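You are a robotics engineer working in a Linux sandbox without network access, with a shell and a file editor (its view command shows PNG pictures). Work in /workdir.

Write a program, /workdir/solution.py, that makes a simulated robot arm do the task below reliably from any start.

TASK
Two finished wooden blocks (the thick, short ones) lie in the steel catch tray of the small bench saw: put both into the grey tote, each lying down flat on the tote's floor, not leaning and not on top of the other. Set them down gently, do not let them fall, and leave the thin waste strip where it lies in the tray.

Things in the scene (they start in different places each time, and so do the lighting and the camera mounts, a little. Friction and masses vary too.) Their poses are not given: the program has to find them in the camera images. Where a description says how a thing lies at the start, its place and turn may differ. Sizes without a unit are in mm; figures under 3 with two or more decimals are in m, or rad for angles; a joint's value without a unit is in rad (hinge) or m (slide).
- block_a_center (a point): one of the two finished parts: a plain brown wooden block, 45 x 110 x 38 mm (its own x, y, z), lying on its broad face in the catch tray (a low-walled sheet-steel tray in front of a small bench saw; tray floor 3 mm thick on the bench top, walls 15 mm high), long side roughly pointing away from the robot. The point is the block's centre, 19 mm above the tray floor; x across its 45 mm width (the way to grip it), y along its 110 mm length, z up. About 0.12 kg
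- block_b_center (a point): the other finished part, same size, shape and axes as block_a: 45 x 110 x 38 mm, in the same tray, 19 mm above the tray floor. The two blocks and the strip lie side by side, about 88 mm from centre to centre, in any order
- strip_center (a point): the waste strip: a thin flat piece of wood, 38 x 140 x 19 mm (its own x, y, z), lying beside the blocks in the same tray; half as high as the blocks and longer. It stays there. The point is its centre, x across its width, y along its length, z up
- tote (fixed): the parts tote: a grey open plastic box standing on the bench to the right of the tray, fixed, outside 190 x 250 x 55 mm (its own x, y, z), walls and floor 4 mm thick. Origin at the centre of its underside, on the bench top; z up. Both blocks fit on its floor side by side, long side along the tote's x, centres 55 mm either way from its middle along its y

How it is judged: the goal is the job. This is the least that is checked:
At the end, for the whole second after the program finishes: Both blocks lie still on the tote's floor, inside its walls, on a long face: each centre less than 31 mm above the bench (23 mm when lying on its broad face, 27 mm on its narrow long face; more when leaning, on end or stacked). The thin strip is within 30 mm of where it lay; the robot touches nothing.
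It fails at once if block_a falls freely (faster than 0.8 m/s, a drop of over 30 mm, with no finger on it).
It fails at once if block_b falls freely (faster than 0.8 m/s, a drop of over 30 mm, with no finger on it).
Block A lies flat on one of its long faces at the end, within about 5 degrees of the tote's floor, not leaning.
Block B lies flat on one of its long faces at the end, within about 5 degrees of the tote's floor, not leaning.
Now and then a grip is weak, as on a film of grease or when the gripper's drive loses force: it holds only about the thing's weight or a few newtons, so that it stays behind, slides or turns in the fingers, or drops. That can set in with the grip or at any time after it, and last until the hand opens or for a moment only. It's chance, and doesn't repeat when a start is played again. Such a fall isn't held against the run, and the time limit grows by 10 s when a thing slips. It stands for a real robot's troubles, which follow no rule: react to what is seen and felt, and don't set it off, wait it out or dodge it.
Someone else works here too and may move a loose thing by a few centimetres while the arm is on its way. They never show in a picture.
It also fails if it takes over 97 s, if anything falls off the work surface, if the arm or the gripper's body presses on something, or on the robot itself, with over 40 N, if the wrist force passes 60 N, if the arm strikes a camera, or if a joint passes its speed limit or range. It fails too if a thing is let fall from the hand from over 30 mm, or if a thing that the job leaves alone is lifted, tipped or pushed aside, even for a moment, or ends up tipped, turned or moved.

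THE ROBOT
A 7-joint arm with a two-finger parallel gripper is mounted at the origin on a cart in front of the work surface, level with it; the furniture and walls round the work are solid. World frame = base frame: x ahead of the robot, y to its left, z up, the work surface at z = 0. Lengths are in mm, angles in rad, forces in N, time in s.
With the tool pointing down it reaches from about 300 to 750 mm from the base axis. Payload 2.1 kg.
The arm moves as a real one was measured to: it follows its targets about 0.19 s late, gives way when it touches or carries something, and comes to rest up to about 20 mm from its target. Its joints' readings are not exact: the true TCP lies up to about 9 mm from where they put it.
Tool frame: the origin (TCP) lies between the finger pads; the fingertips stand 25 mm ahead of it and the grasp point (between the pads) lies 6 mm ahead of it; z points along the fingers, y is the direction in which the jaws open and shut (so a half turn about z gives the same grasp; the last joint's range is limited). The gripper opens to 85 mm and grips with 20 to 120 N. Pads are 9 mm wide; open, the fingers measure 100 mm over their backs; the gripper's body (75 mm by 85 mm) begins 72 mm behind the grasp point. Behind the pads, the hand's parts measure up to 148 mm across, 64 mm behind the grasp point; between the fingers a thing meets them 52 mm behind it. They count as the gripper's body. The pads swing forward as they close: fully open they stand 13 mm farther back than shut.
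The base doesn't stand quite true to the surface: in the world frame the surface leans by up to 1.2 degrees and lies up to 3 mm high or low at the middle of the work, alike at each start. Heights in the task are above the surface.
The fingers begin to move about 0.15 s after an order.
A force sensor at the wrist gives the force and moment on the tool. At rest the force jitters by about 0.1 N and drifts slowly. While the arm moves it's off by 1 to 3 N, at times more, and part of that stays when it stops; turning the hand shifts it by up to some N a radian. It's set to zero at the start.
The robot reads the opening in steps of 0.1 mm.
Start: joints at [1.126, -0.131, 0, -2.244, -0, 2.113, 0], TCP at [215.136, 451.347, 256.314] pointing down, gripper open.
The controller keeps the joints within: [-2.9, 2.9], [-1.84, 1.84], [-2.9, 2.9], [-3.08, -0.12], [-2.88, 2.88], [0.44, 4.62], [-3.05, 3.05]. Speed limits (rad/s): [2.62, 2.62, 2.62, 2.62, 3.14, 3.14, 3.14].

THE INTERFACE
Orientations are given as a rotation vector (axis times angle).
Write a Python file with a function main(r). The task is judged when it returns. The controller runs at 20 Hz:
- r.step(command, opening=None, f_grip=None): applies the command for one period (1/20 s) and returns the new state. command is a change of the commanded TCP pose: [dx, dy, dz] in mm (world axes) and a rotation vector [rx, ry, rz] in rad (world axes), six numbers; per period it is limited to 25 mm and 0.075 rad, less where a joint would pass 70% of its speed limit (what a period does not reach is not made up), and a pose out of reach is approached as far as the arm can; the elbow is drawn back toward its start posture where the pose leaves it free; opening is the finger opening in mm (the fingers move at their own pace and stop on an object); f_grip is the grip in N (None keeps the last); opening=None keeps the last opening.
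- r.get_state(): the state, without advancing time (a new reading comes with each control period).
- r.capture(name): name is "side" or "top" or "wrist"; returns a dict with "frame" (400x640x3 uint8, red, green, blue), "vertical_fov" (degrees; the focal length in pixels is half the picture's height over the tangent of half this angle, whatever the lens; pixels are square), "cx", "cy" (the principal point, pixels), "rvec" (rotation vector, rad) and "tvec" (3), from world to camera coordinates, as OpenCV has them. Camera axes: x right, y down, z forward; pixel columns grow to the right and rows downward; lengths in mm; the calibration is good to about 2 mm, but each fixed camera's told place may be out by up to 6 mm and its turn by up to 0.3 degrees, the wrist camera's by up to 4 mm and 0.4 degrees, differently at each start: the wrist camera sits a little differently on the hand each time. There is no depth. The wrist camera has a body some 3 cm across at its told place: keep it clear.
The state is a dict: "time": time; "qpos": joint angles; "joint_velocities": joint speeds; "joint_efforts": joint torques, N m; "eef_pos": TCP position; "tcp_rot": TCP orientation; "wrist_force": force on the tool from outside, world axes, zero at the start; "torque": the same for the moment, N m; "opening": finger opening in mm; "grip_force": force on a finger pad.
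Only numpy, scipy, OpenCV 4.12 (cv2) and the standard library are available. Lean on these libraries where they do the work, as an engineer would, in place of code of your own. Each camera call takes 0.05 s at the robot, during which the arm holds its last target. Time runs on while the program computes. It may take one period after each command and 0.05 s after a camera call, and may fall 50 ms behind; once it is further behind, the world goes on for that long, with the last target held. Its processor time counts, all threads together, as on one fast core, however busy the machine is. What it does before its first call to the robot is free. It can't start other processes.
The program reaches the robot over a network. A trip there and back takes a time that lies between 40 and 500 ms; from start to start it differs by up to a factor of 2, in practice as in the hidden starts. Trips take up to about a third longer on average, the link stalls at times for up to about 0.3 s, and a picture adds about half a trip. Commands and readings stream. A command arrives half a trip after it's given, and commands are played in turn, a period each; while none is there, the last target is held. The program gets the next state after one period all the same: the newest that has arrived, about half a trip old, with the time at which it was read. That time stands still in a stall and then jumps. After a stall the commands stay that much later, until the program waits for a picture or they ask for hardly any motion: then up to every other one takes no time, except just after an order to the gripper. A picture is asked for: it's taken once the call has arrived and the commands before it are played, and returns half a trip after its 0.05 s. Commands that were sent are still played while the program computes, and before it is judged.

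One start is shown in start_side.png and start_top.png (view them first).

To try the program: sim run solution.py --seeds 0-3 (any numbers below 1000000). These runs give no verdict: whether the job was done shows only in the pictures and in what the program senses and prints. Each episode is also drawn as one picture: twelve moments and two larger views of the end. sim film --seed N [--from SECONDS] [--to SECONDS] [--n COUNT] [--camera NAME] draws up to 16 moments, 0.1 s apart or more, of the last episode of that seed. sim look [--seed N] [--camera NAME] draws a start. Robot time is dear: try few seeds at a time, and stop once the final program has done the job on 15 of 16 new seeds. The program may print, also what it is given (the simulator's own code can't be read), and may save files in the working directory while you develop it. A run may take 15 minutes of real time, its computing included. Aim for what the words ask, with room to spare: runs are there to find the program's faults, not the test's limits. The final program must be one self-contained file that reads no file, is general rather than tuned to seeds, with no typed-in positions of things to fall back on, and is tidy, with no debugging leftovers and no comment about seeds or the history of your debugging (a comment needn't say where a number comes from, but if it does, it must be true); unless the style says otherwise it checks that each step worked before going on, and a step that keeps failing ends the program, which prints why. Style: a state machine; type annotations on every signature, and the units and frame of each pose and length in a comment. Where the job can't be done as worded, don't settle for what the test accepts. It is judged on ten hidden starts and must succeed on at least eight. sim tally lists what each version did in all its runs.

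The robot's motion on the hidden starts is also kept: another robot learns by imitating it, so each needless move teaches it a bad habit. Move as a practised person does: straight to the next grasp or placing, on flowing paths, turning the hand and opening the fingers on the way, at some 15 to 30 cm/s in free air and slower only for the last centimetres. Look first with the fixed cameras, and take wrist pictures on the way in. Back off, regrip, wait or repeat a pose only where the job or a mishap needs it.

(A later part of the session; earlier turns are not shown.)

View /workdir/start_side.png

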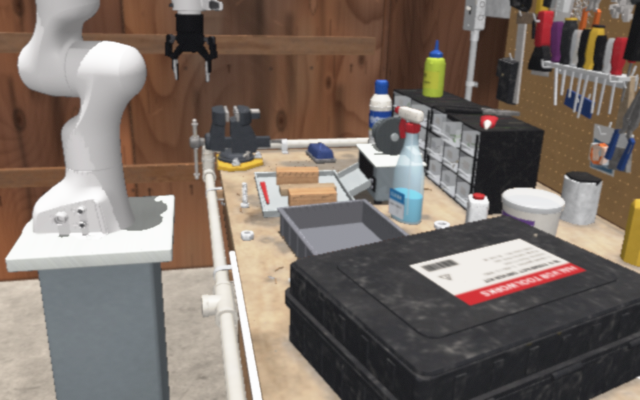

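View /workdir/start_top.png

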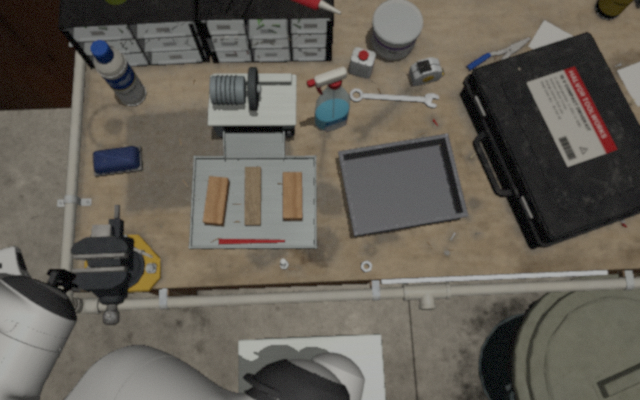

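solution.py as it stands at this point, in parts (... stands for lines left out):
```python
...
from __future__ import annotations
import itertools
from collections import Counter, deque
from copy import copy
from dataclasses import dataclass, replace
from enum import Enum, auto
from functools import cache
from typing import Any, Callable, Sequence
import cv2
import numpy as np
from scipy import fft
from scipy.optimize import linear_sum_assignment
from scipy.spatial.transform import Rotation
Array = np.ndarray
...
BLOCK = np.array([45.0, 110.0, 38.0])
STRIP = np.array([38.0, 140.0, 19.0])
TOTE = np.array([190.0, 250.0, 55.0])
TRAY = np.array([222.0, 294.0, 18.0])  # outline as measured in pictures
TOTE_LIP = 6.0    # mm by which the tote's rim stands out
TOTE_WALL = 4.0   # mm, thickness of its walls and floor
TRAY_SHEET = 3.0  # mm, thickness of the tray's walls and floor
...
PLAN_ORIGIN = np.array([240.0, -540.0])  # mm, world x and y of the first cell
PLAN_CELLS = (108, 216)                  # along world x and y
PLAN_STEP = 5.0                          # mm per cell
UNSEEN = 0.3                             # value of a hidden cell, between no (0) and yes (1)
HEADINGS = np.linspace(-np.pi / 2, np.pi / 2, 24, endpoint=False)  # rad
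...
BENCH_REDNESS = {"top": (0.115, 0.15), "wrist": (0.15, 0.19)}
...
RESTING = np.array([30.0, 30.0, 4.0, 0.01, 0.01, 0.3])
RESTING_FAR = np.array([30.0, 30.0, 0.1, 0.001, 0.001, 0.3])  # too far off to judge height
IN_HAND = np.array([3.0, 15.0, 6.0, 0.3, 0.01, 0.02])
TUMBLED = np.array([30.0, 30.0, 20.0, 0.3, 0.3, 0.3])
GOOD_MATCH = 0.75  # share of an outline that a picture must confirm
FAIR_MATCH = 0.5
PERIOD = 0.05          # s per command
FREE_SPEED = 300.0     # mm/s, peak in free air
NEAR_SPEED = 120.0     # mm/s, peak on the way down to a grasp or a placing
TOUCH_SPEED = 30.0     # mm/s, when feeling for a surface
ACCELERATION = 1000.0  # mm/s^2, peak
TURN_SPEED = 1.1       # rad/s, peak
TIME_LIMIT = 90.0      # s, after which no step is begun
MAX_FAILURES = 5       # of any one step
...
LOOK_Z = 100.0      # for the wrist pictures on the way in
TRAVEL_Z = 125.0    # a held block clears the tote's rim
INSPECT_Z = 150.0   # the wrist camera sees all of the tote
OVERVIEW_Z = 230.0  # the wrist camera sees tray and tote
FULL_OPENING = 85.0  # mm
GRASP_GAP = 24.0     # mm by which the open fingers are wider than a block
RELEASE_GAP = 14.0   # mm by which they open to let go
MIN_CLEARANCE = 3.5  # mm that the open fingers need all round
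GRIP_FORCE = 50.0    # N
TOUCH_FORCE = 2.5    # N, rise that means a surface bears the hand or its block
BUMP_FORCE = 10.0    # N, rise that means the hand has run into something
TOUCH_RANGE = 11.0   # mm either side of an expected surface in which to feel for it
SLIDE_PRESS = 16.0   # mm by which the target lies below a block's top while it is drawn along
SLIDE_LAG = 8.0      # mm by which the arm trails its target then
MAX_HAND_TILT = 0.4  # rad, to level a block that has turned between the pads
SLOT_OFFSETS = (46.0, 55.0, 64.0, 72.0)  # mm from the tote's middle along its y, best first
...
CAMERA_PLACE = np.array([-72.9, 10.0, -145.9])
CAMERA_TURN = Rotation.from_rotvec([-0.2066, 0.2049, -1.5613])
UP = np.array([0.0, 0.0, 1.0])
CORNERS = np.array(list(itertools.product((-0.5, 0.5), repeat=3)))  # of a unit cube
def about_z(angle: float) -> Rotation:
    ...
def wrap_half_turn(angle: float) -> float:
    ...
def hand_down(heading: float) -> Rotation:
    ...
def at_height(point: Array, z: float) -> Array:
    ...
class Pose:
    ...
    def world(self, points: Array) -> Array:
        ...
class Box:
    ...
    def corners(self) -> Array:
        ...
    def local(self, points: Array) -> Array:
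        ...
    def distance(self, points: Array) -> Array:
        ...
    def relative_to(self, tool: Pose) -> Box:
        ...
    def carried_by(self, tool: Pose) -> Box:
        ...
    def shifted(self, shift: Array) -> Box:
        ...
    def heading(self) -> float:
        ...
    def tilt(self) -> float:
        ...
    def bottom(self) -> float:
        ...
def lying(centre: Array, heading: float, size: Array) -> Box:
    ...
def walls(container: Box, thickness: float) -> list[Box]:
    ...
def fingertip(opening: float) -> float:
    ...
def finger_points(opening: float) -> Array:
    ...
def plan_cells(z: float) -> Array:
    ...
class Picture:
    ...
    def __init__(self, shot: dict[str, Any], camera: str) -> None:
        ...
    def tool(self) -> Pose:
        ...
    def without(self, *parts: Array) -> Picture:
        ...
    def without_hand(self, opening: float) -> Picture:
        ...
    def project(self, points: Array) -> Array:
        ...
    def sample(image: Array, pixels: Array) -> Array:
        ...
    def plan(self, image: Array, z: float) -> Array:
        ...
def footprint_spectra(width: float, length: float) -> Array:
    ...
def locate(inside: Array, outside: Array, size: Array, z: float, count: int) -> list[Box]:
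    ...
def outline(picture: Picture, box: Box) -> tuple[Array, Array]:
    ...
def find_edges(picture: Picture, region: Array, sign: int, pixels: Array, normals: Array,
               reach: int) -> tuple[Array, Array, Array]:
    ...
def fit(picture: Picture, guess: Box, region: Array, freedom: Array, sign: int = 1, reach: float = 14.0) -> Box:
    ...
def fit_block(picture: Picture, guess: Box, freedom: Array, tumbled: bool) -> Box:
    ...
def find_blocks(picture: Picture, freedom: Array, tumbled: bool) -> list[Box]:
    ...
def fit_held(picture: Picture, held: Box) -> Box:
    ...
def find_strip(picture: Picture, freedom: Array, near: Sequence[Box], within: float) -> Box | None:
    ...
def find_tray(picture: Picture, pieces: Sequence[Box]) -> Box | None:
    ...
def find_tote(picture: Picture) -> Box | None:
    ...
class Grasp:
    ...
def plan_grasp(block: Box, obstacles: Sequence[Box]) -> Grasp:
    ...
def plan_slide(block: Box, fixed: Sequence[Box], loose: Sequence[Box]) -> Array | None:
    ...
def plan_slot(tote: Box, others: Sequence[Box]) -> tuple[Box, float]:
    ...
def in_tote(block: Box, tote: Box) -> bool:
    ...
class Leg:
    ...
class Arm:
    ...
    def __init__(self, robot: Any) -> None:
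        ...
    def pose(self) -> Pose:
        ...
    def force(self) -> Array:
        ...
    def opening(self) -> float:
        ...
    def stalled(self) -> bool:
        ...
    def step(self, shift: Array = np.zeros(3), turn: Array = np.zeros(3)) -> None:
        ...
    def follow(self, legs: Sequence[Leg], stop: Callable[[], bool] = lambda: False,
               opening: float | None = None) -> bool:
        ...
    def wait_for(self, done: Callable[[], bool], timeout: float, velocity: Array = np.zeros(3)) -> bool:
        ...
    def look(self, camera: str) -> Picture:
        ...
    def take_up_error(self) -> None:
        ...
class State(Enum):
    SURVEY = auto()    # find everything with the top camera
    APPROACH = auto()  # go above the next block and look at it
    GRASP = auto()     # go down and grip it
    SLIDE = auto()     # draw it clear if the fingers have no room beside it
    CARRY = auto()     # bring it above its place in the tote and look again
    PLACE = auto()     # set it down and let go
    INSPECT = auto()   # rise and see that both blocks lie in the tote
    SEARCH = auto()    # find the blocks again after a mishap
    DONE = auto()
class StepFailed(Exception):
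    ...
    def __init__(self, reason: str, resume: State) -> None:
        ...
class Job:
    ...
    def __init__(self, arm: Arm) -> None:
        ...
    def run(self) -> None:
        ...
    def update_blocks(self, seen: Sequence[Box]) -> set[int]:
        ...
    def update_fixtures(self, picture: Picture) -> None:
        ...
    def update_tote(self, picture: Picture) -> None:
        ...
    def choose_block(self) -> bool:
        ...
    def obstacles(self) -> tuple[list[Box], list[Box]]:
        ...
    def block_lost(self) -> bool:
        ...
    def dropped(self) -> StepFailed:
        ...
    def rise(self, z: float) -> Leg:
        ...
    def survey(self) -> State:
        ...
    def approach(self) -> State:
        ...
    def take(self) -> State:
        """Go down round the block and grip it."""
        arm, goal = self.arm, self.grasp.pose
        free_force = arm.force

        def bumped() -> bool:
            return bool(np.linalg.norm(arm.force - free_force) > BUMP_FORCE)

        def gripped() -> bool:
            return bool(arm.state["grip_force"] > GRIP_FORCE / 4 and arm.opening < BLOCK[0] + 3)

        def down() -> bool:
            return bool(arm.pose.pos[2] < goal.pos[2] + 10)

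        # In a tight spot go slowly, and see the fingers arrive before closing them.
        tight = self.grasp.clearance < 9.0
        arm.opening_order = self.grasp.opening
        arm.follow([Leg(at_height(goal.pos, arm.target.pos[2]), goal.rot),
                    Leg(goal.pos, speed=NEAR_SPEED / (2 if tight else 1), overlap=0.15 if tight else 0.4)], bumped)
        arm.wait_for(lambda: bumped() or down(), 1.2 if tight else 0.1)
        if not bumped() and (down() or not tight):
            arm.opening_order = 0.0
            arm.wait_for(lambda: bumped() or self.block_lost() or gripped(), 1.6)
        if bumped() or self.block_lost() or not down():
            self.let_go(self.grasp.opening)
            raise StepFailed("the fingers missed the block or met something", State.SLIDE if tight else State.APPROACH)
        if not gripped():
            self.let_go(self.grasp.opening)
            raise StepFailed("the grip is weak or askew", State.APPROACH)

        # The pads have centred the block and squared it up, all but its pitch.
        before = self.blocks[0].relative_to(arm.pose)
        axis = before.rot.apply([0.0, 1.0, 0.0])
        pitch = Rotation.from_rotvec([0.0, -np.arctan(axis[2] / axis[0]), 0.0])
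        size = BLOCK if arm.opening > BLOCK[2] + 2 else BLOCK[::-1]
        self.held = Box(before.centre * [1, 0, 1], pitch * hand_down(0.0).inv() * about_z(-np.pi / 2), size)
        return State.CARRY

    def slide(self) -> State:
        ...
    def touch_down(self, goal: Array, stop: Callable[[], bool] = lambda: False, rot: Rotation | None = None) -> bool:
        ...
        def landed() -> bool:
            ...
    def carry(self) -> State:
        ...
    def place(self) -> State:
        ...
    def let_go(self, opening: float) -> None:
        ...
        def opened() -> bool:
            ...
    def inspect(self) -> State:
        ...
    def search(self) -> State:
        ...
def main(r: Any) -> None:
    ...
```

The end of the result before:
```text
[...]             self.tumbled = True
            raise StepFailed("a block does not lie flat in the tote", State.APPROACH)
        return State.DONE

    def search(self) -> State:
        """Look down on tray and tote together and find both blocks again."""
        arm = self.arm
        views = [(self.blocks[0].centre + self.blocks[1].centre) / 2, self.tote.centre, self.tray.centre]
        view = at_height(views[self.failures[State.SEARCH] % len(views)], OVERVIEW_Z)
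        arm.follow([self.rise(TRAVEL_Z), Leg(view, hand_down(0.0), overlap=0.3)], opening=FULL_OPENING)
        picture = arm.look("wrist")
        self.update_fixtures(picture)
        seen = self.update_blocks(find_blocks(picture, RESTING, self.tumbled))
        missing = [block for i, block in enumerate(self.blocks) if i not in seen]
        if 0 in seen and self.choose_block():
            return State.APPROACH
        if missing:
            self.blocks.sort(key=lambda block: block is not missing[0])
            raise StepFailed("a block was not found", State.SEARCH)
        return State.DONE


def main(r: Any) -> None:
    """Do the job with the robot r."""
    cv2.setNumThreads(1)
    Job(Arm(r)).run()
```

```bash
cd /workdir; sed -i 's/self.grasp.clearance < 9.0/self.grasp.clearance < 8.0/' solution.py; python3 mk.py drop.py; (sim run dbg.py --seeds 50; sim run dbg.py --seeds 56) | grep -v drawn | cut -c1-190
```

```text
seed 50: ran (22.55 s, 0.17 s of it while the program computed)
  peaks (forces smoothed over 0.04 s; joint_speed as a share of its limit): {'wrist_N': 9.3, 'joint_speed': 0.26}
  printed:
      0.4 survey   tcp[214.8 450.7 253.9] F[0.1 0.1 0.1] o85.4 g0 [412.7 100.1  22. ] h-0.21 t0.00 m1.00 w45 | [430.8 187.4  22. ] h-0.06 t0.00 m1.00 w45 tote [ 436.7 -258.2   27.5] h-1.55 t
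      3.4 approach tcp[408.4  96.8  96.5] F[ 0.3  0.2 -0.4] o69.0 g0 [427.2 105.4  21.9] h-0.19 t0.00 m1.00 w45 | [445.  195.7  18.2] h-0.05 t0.00 m1.00 w45 cl12 op69
      5.2 take     tcp[426.6 106.8  35.3] F[0.4 0.  0.1] o43.5 g52 err[-0.6  1.4  0.4]
    drop at y -182.52141489675952 0.9352660086616392
      8.3 carry    tcp[ 447.8 -291.2   99.3] F[ 0.7  0.2 -0.6] o0.0 g0  tote [ 450.8 -252.4   27.5] h-1.55 t0.00 m1.00 w190 held [ 0.8  0.  13.4] h-0.00 t0.00 m0.00 w45
    8.3 s, CARRY: the block slipped out of the fingers
     10.2 search   tcp[462.3 -49.8 227.3] F[ 0.1  0.2 -0. ] o85.0 g0 [440.7 191.7  19.2] h-0.04 t0.00 m1.00 w45 | [ 453.9 -223.3   25.1] h-0.25 t0.00 m1.00 w45
     12.2 approach tcp[442.5 187.2  95.6] F[-0.1  0.2 -0.7] o69.0 g0 [445.1 193.   22.3] h-0.05 t0.00 m1.00 w45 | [ 457.3 -218.6   25.1] h-0.25 t0.00 m1.00 w45 cl12 op69
     13.9 take     tcp[445.8 191.9  34.7] F[ 0.4 -0.   0.1] o44.5 g17 err[ 0.7 -1.1 -0.6]
     17.4 carry    tcp[ 456.  -296.8   97.3] F[ 0.5  0.  -1.1] o43.5 g52  tote [ 448.3 -258.9   28. ] h-1.54 t0.01 m1.00 w190 held [-2.3 -1.  10.2] h0.01 t0.00 m0.94 w45
     19.7 place    tcp[ 455.6 -305.4   33.9] F[-1.5  0.5  6.6] o57.8 g0 Fmax 8.7
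     21.1 inspect  tcp[ 465.8 -309.5  149.1] F[ 0.4 -0.2 -0. ] o59.1 g0 [ 447.8 -221.1   22.8] h-0.24 t0.01 m1.00 w45 | [ 453.  -307.    25.4] h0.01 t0.00 m1.00 w45
    Both blocks lie flat in the tote.
    d/r_2.25_20232.pkl
1 run
seed 56: ran (36.55 s, 0.38 s of it while the program computed)
  peaks (forces smoothed over 0.04 s; joint_speed as a share of its limit): {'wrist_N': 10.71, 'joint_speed': 0.23}
  printed:
      0.3 survey   tcp[214.8 450.7 253.9] F[ 0. -0. -0.] o85.4 g0 [465.5 132.2  22. ] h0.13 t0.00 m1.00 w45 | [451.1 220.7  22. ] h0.22 t0.00 m1.00 w45 tote [ 499.3 -264.    27.5] h1.53 t0.0
      3.3 approach tcp[462.1 128.9  96.9] F[-0.2 -0.3 -0.8] o69.0 g0 [467.2 136.8  21.9] h0.14 t0.00 m1.00 w45 | [450.9 227.6  18.2] h0.25 t0.00 m1.00 w45 cl12 op69
      5.0 take     tcp[466.  137.7  33.9] F[-0.1 -0.4 -0. ] o43.7 g49 err[-1.2  0.9 -1. ]
    drop at y -79.60262198131332 0.6255982262989261
      7.3 carry    tcp[ 487.5 -179.6  127.4] F[-0.5  0.6  0.2] o29.1 g0  tote [ 499.9 -259.1   27.5] h1.53 t0.00 m1.00 w190 held [ 1.  0. 12.] h-0.00 t0.00 m0.00 w45
    7.3 s, CARRY: the block slipped out of the fingers
      9.7 search   tcp[480.8  29.3 226.4] F[-0.3 -0.7  0.1] o85.0 g0 [497.2 -99.4  22.1] h-0.07 t0.00 m1.00 w45 | [450.  224.5  16.9] h0.25 t0.00 m1.00 w45
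     11.3 approach tcp[494.1 -95.9  96.3] F[-0.5 -0.  -0.3] o69.0 g0 [494.2 -97.9  21.8] h-0.06 t0.00 m1.00 w45 | [450.  224.5  16.9] h0.25 t0.00 m1.00 w45 cl-1 op55
    11.3 s, APPROACH: no room for the fingers
     14.9 slide    tcp[504.7 -91.7  67.6] F[-3.4 -1.8  9. ] o0.0 g5 
     16.5 approach tcp[519.6 -73.9 102.1] F[-0.2  0.2 -0.6] o69.0 g0 [521.7 -79.3  21.1] h-0.04 t0.00 m1.00 w45 | [450.  224.5  16.9] h0.25 t0.00 m1.00 w45 cl9 op69
     18.0 take     tcp[519.1 -77.5  40.2] F[-0.2 -0.2 -0.4] o43.1 g54 err[-2.7 -1.2 -0.9]
     20.3 carry    tcp[ 494.3 -311.9   99.4] F[-0.2 -1.  -2. ] o43.8 g32  tote [ 497.2 -263.8   27.4] h1.54 t0.01 m1.00 w190 held [ 3.4 -1.  20.1] h-0.00 t0.00 m1.00 w45
     22.9 place    tcp[ 499.4 -310.1   38.1] F[-0.6  0.1  3.1] o53.7 g0 Fmax 3.7
     26.3 approach tcp[451.  221.3 102.3] F[-0.2  0.2 -0.2] o69.0 g0 [453.2 225.3  21.8] h0.23 t0.00 m1.00 w45 | [ 499.  -306.1   22.9] h-0.03 t0.00 m0.00 w45 cl12 op69
     28.0 take     tcp[457.1 224.3  35. ] F[-0.1  0.1 -0. ] o43.6 g52 err[ 3.9 -1.   0.2]
     31.4 carry    tcp[ 501.2 -210.6   96.1] F[-0.3  0.1 -1.6] o43.6 g51  tote [ 499.9 -263.5   29. ] h1.54 t0.01 m0.94 w190 held [-4.3 -0.9 11.6] h0.00 t0.01 m1.00 w45
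     33.7 place    tcp[ 507.9 -218.2   35.1] F[-2.2  0.   6.9] o48.3 g0 Fmax 7.4
     35.1 inspect  tcp[ 518.8 -219.5  147.7] F[-0.4 -0.   0.6] o59.1 g0 [ 502.9 -219.    26.3] h-0.04 t0.00 m1.00 w45 | [ 502.6 -310.9   25.2] h-0.04 t0.01 m1.00 w45
    Both blocks lie flat in the tote.
    d/r_24.39_20379.pkl
1 run
```

```bash
cd /workdir; sim run solution.py --seeds 100-115 | tee final.txt | grep -v drawn; cat > e.py <<'E'
import re,cv2,numpy as np,subprocess,sys
fs=re.findall(r'seed (\d+) drawn, picture: (\S+)',open(sys.argv[1]).read());T=[]
for s,f in fs:
    subprocess.run(['sim','look','--seed',s,'--camera','top'],capture_output=True)
    im=cv2.imread(f);a=cv2.imread(f'pics/look_{s}.png');w=im[675:,:600];t=im[675:,600:]
    a=cv2.resize(a,None,fx=t.shape[0]/400,fy=t.shape[0]/400);o=(a.shape[1]-600)//2;a=a[:,o:o+600]
    x=np.hstack([cv2.resize(w,(400,300)),a[100:400,110:370],t[100:400,110:370]]);cv2.putText(x,s,(5,290),0,.9,(0,255,255),2);T.append(x)
for k in range(0,len(T),8): cv2.imwrite(f'e{k//8}.png',np.vstack([np.hstack(T[i:i+2]) for i in range(k,min(k+8,len(T)),2)]))
E
python3 e.py final.txt
```

View /workdir/e0.png

View /workdir/e1.png

```text
seed 100: ran (26.12 s, 0.18 s of it while the program computed)
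  peaks (forces smoothed over 0.04 s; joint_speed as a share of its limit): {'wrist_N': 10.64, 'joint_speed': 0.26}
  printed:
    Both blocks lie flat in the tote.
seed 101: ran (25.2 s, 0.21 s of it while the program computed)
  peaks (forces smoothed over 0.04 s; joint_speed as a share of its limit): {'wrist_N': 10.69, 'joint_speed': 0.24}
  printed:
    Both blocks lie flat in the tote.
seed 102: ran (23.17 s, 0.22 s of it while the program computed)
  peaks (forces smoothed over 0.04 s; joint_speed as a share of its limit): {'wrist_N': 11.27, 'joint_speed': 0.24}
  printed:
    Both blocks lie flat in the tote.
seed 103: ran (23.42 s, 0.26 s of it while the program computed)
  peaks (forces smoothed over 0.04 s; joint_speed as a share of its limit): {'wrist_N': 9.43, 'joint_speed': 0.26}
  printed:
    Both blocks lie flat in the tote.
seed 104: ran (23.33 s, 0.12 s of it while the program computed)
  peaks (forces smoothed over 0.04 s; joint_speed as a share of its limit): {'wrist_N': 9.6, 'joint_speed': 0.25}
  printed:
    Both blocks lie flat in the tote.
seed 105: ran (22.17 s, 0.16 s of it while the program computed)
  peaks (forces smoothed over 0.04 s; joint_speed as a share of its limit): {'wrist_N': 8.66, 'joint_speed': 0.25}
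  printed:
    Both blocks lie flat in the tote.
seed 106: ran (24.17 s, 0.15 s of it while the program computed)
  peaks (forces smoothed over 0.04 s; joint_speed as a share of its limit): {'wrist_N': 10.62, 'joint_speed': 0.25}
  printed:
    Both blocks lie flat in the tote.
seed 107: ran (24.43 s, 0.15 s of it while the program computed)
  peaks (forces smoothed over 0.04 s; joint_speed as a share of its limit): {'wrist_N': 9.17, 'joint_speed': 0.24}
  printed:
    Both blocks lie flat in the tote.
seed 108: ran (22.94 s, 0.21 s of it while the program computed)
  peaks (forces smoothed over 0.04 s; joint_speed as a share of its limit): {'wrist_N': 12.14, 'joint_speed': 0.28}
  printed:
    Both blocks lie flat in the tote.
seed 109: ran (25.39 s, 0.24 s of it while the program computed)
  peaks (forces smoothed over 0.04 s; joint_speed as a share of its limit): {'wrist_N': 9.82, 'joint_speed': 0.23}
  printed:
    Both blocks lie flat in the tote.
seed 110: ran (21.58 s, 0.16 s of it while the program computed)
  peaks (forces smoothed over 0.04 s; joint_speed as a share of its limit): {'wrist_N': 9.42, 'joint_speed': 0.26}
  printed:
    Both blocks lie flat in the tote.
seed 111: ran (24.68 s, 0.27 s of it while the program computed)
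  peaks (forces smoothed over 0.04 s; joint_speed as a share of its limit): {'wrist_N': 11.47, 'joint_speed': 0.24}
  printed:
    Both blocks lie flat in the tote.
seed 112: ran (23.37 s, 0.16 s of it while the program computed)
  peaks (forces smoothed over 0.04 s; joint_speed as a share of its limit): {'wrist_N': 10.99, 'joint_speed': 0.23}
  printed:
    Both blocks lie flat in the tote.
seed 113: ran (26.02 s, 0.23 s of it while the program computed)
  peaks (forces smoothed over 0.04 s; joint_speed as a share of its limit): {'wrist_N': 8.44, 'joint_speed': 0.24}
  printed:
    Both blocks lie flat in the tote.
seed 114: ran (27.42 s, 0.26 s of it while the program computed)
  peaks (forces smoothed over 0.04 s; joint_speed as a share of its limit): {'wrist_N': 7.79, 'joint_speed': 0.24}
  printed:
    5.7 s, CARRY: the block stayed behind
    Both blocks lie flat in the tote.
seed 115: ran (24.09 s, 0.3 s of it while the program computed)
  peaks (forces smoothed over 0.04 s; joint_speed as a share of its limit): {'wrist_N': 9.82, 'joint_speed': 0.22}
  printed:
    Both blocks lie flat in the tote.
16 run
[ WARN:0@3.345] global loadsave.cpp:275 findDecoder imread_('pics/look_100.png'): can't open/read file: check file path/integrity
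Traceback (most recent call last):
  File "/workdir/e.py", line 6, in <module>
    a=cv2.resize(a,None,fx=t.shape[0]/400,fy=t.shape[0]/400);o=(a.shape[1]-600)//2;a=a[:,o:o+600]
cv2.error: OpenCV(4.12.0) /io/opencv/modules/imgproc/src/resize.cpp:4208: error: (-215:Assertion failed) !ssize.empty() in function 'resize'
```

```text
The path /workdir/e0.png does not exist. Please provide a valid path.
```

```text
The path /workdir/e1.png does not exist. Please provide a valid path.
```

```bash
cd /workdir; ls pics | grep look; sed -i "s/subprocess.run(\(.*\),capture_output=True)/q=subprocess.run(\1,capture_output=True,text=True).stdout.split()[-1]/; s/cv2.imread(f'pics\/look_{s}.png')/cv2.imread(q)/" e.py; python3 e.py final.txt
```

View /workdir/e0.png

View /workdir/e1.png

```text
look_1.png
look_2.png
look_3.png
look_4.png
look_5.png
look_6.png
look_7.png
```

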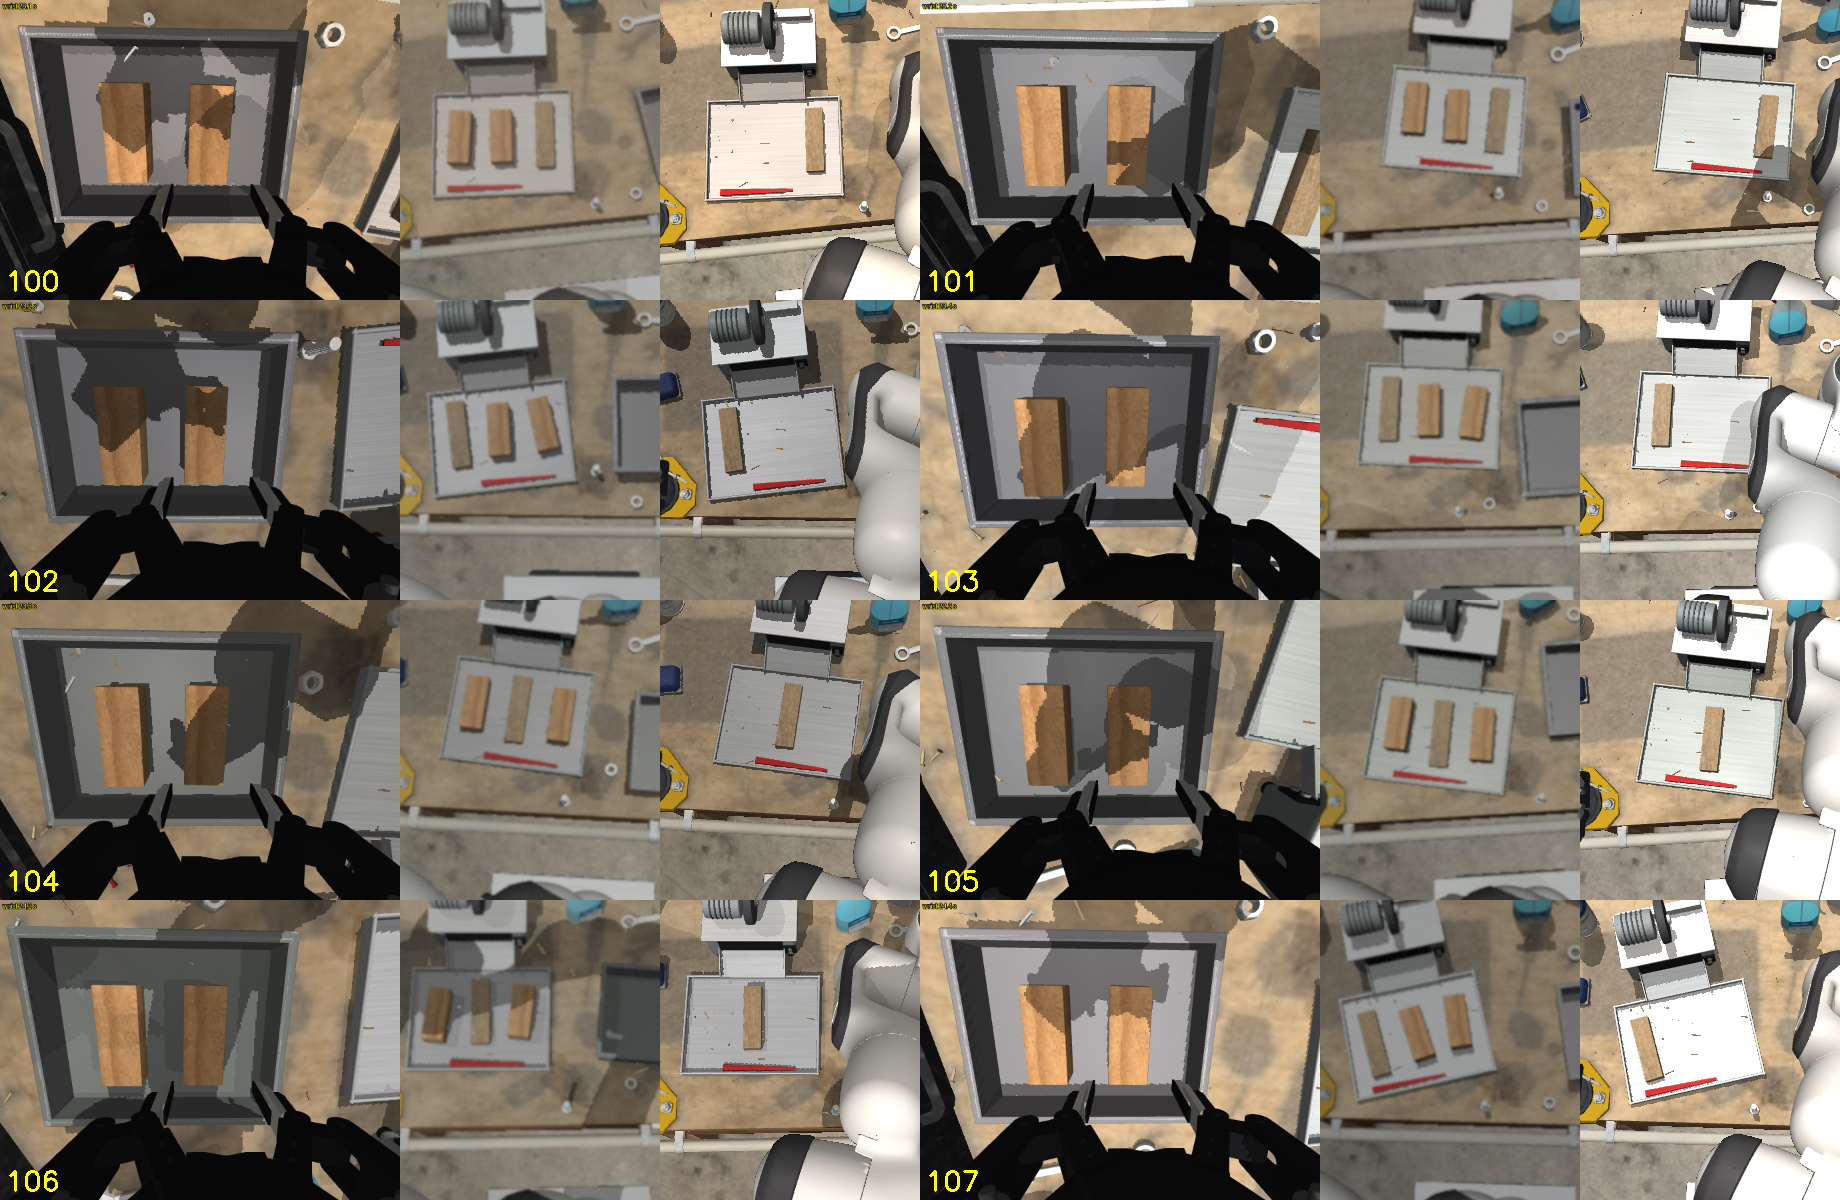

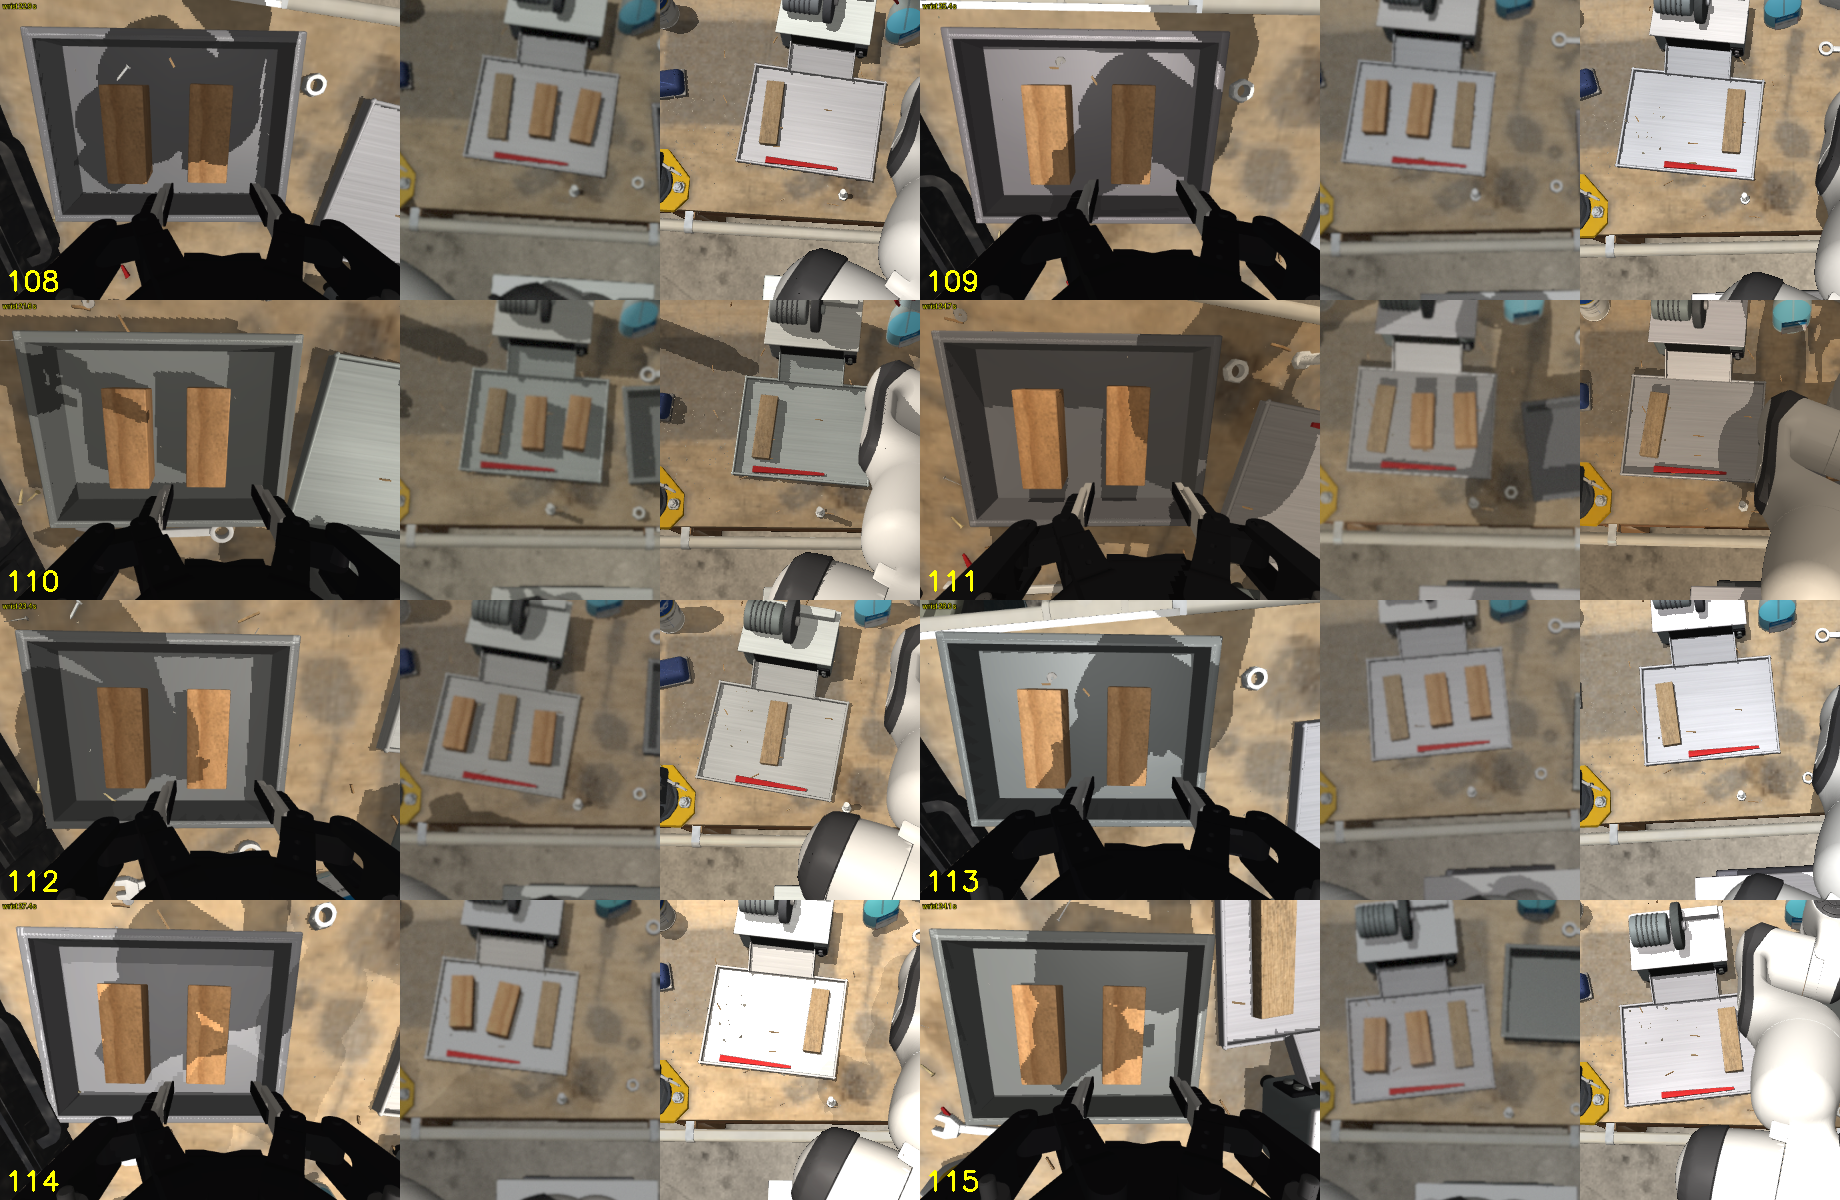

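```bash
cd /workdir; cp $(sim film --seed 114 --from 4.4 --to 10.4 --n 12 --camera wrist | grep -o '/workdir/pics/\S*png') m.png; python3 - <<'E'
import ast,re
s=open('solution.py').read();t=ast.parse(s)
for n in ast.walk(t):
    if isinstance(n,ast.FunctionDef):
        if n.returns is None or any(a.annotation is None and a.arg!='self' for a in n.args.args): print('unannotated',n.name)
        if len(re.findall(r'\b'+n.name+r'\b',s))<2: print('unused',n.name)
for k in re.findall(r'^([A-Z_]+) =',s,re.M):
    if len(re.findall(r'\b'+k+r'\b',s))<2: print('unused',k)
print(max(map(len,s.splitlines())),len(s.splitlines()),re.findall('seed|pickle|open\(',s))
E
sim tally solution.py | tail -8; rm -rf a.py b.py c.py e.py v.py per.py probe*.py dbg.py mk.py drop.py turn.py prof o.txt m2.png m3.png d __pycache__
```

View /workdir/m.png

```text
unused main
119 936 []
version 4, dbg.py: 8 runs, on seeds 20-27; peak wrist force 16 N, highest fall 0 mm, largest shift of a thing to be left alone 4 mm
version 5, dbg.py: 6 runs, on seeds 30-35; peak wrist force 56 N, highest fall 57 mm, largest shift of a thing to be left alone 76 mm
version 6, dbg.py: 3 runs, on seeds 32-34; peak wrist force 10 N, highest fall 71 mm, largest shift of a thing to be left alone 81 mm
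version 7, dbg.py: 3 runs, on seeds 40-42; peak wrist force 10 N, highest fall 0 mm, largest shift of a thing to be left alone 4 mm
version 8, dbg.py: 2 runs, on seeds 42-43; peak wrist force 12 N, highest fall 4 mm, largest shift of a thing to be left alone 4 mm
version 9, dbg.py: 8 runs, on seeds 50-57; peak wrist force 21 N, highest fall 67 mm, largest shift of a thing to be left alone 100 mm
version 10, dbg.py: 2 runs, on seeds 50,56; peak wrist force 11 N, highest fall 66 mm, largest shift of a thing to be left alone 4 mm
version 11, solution.py as it stands: 16 runs, on seeds 100-115; peak wrist force 12 N, highest fall 0 mm, largest shift of a thing to be left alone 4 mm
<stdin>:9: SyntaxWarning: invalid escape sequence '\('
```

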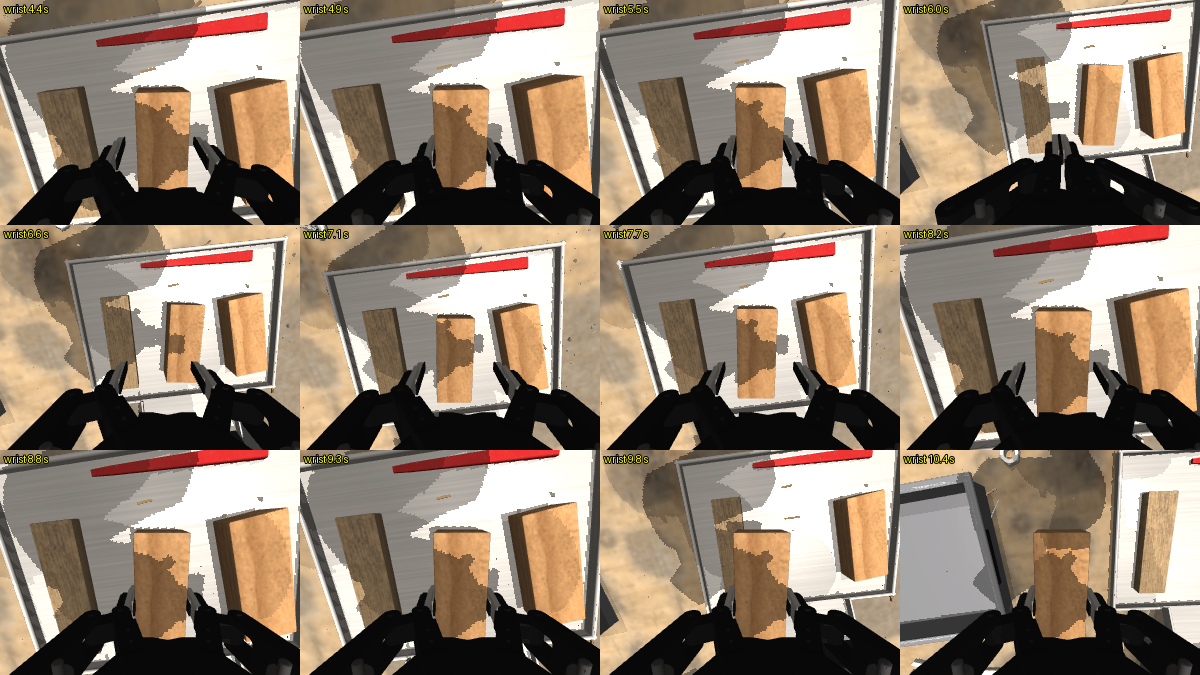

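```bash
cd /workdir; sim tally; ls
```

```text
version 1, probe.py: 1 runs, on seeds 1; peak wrist force 1 N, highest fall 0 mm, largest shift of a thing to be left alone 4 mm
version 2, probe2.py: 8 runs, on seeds 10-17; peak wrist force 2 N, highest fall 0 mm, largest shift of a thing to be left alone 4 mm
version 3, dbg.py: 1 runs, on seeds 1; peak wrist force 10 N, highest fall 0 mm, largest shift of a thing to be left alone 4 mm
version 4, dbg.py: 8 runs, on seeds 20-27; peak wrist force 16 N, highest fall 0 mm, largest shift of a thing to be left alone 4 mm
version 5, dbg.py: 6 runs, on seeds 30-35; peak wrist force 56 N, highest fall 57 mm, largest shift of a thing to be left alone 76 mm
version 6, dbg.py: 3 runs, on seeds 32-34; peak wrist force 10 N, highest fall 71 mm, largest shift of a thing to be left alone 81 mm
version 7, dbg.py: 3 runs, on seeds 40-42; peak wrist force 10 N, highest fall 0 mm, largest shift of a thing to be left alone 4 mm
version 8, dbg.py: 2 runs, on seeds 42-43; peak wrist force 12 N, highest fall 4 mm, largest shift of a thing to be left alone 4 mm
version 9, dbg.py: 8 runs, on seeds 50-57; peak wrist force 21 N, highest fall 67 mm, largest shift of a thing to be left alone 100 mm
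version 10, dbg.py: 2 runs, on seeds 50,56; peak wrist force 11 N, highest fall 66 mm, largest shift of a thing to be left alone 4 mm
version 11, solution.py as it stands: 16 runs, on seeds 100-115; peak wrist force 12 N, highest fall 0 mm, largest shift of a thing to be left alone 4 mm
e0.png
e1.png
final.txt
m.png
pics
solution.py
start_side.png
start_top.png
```

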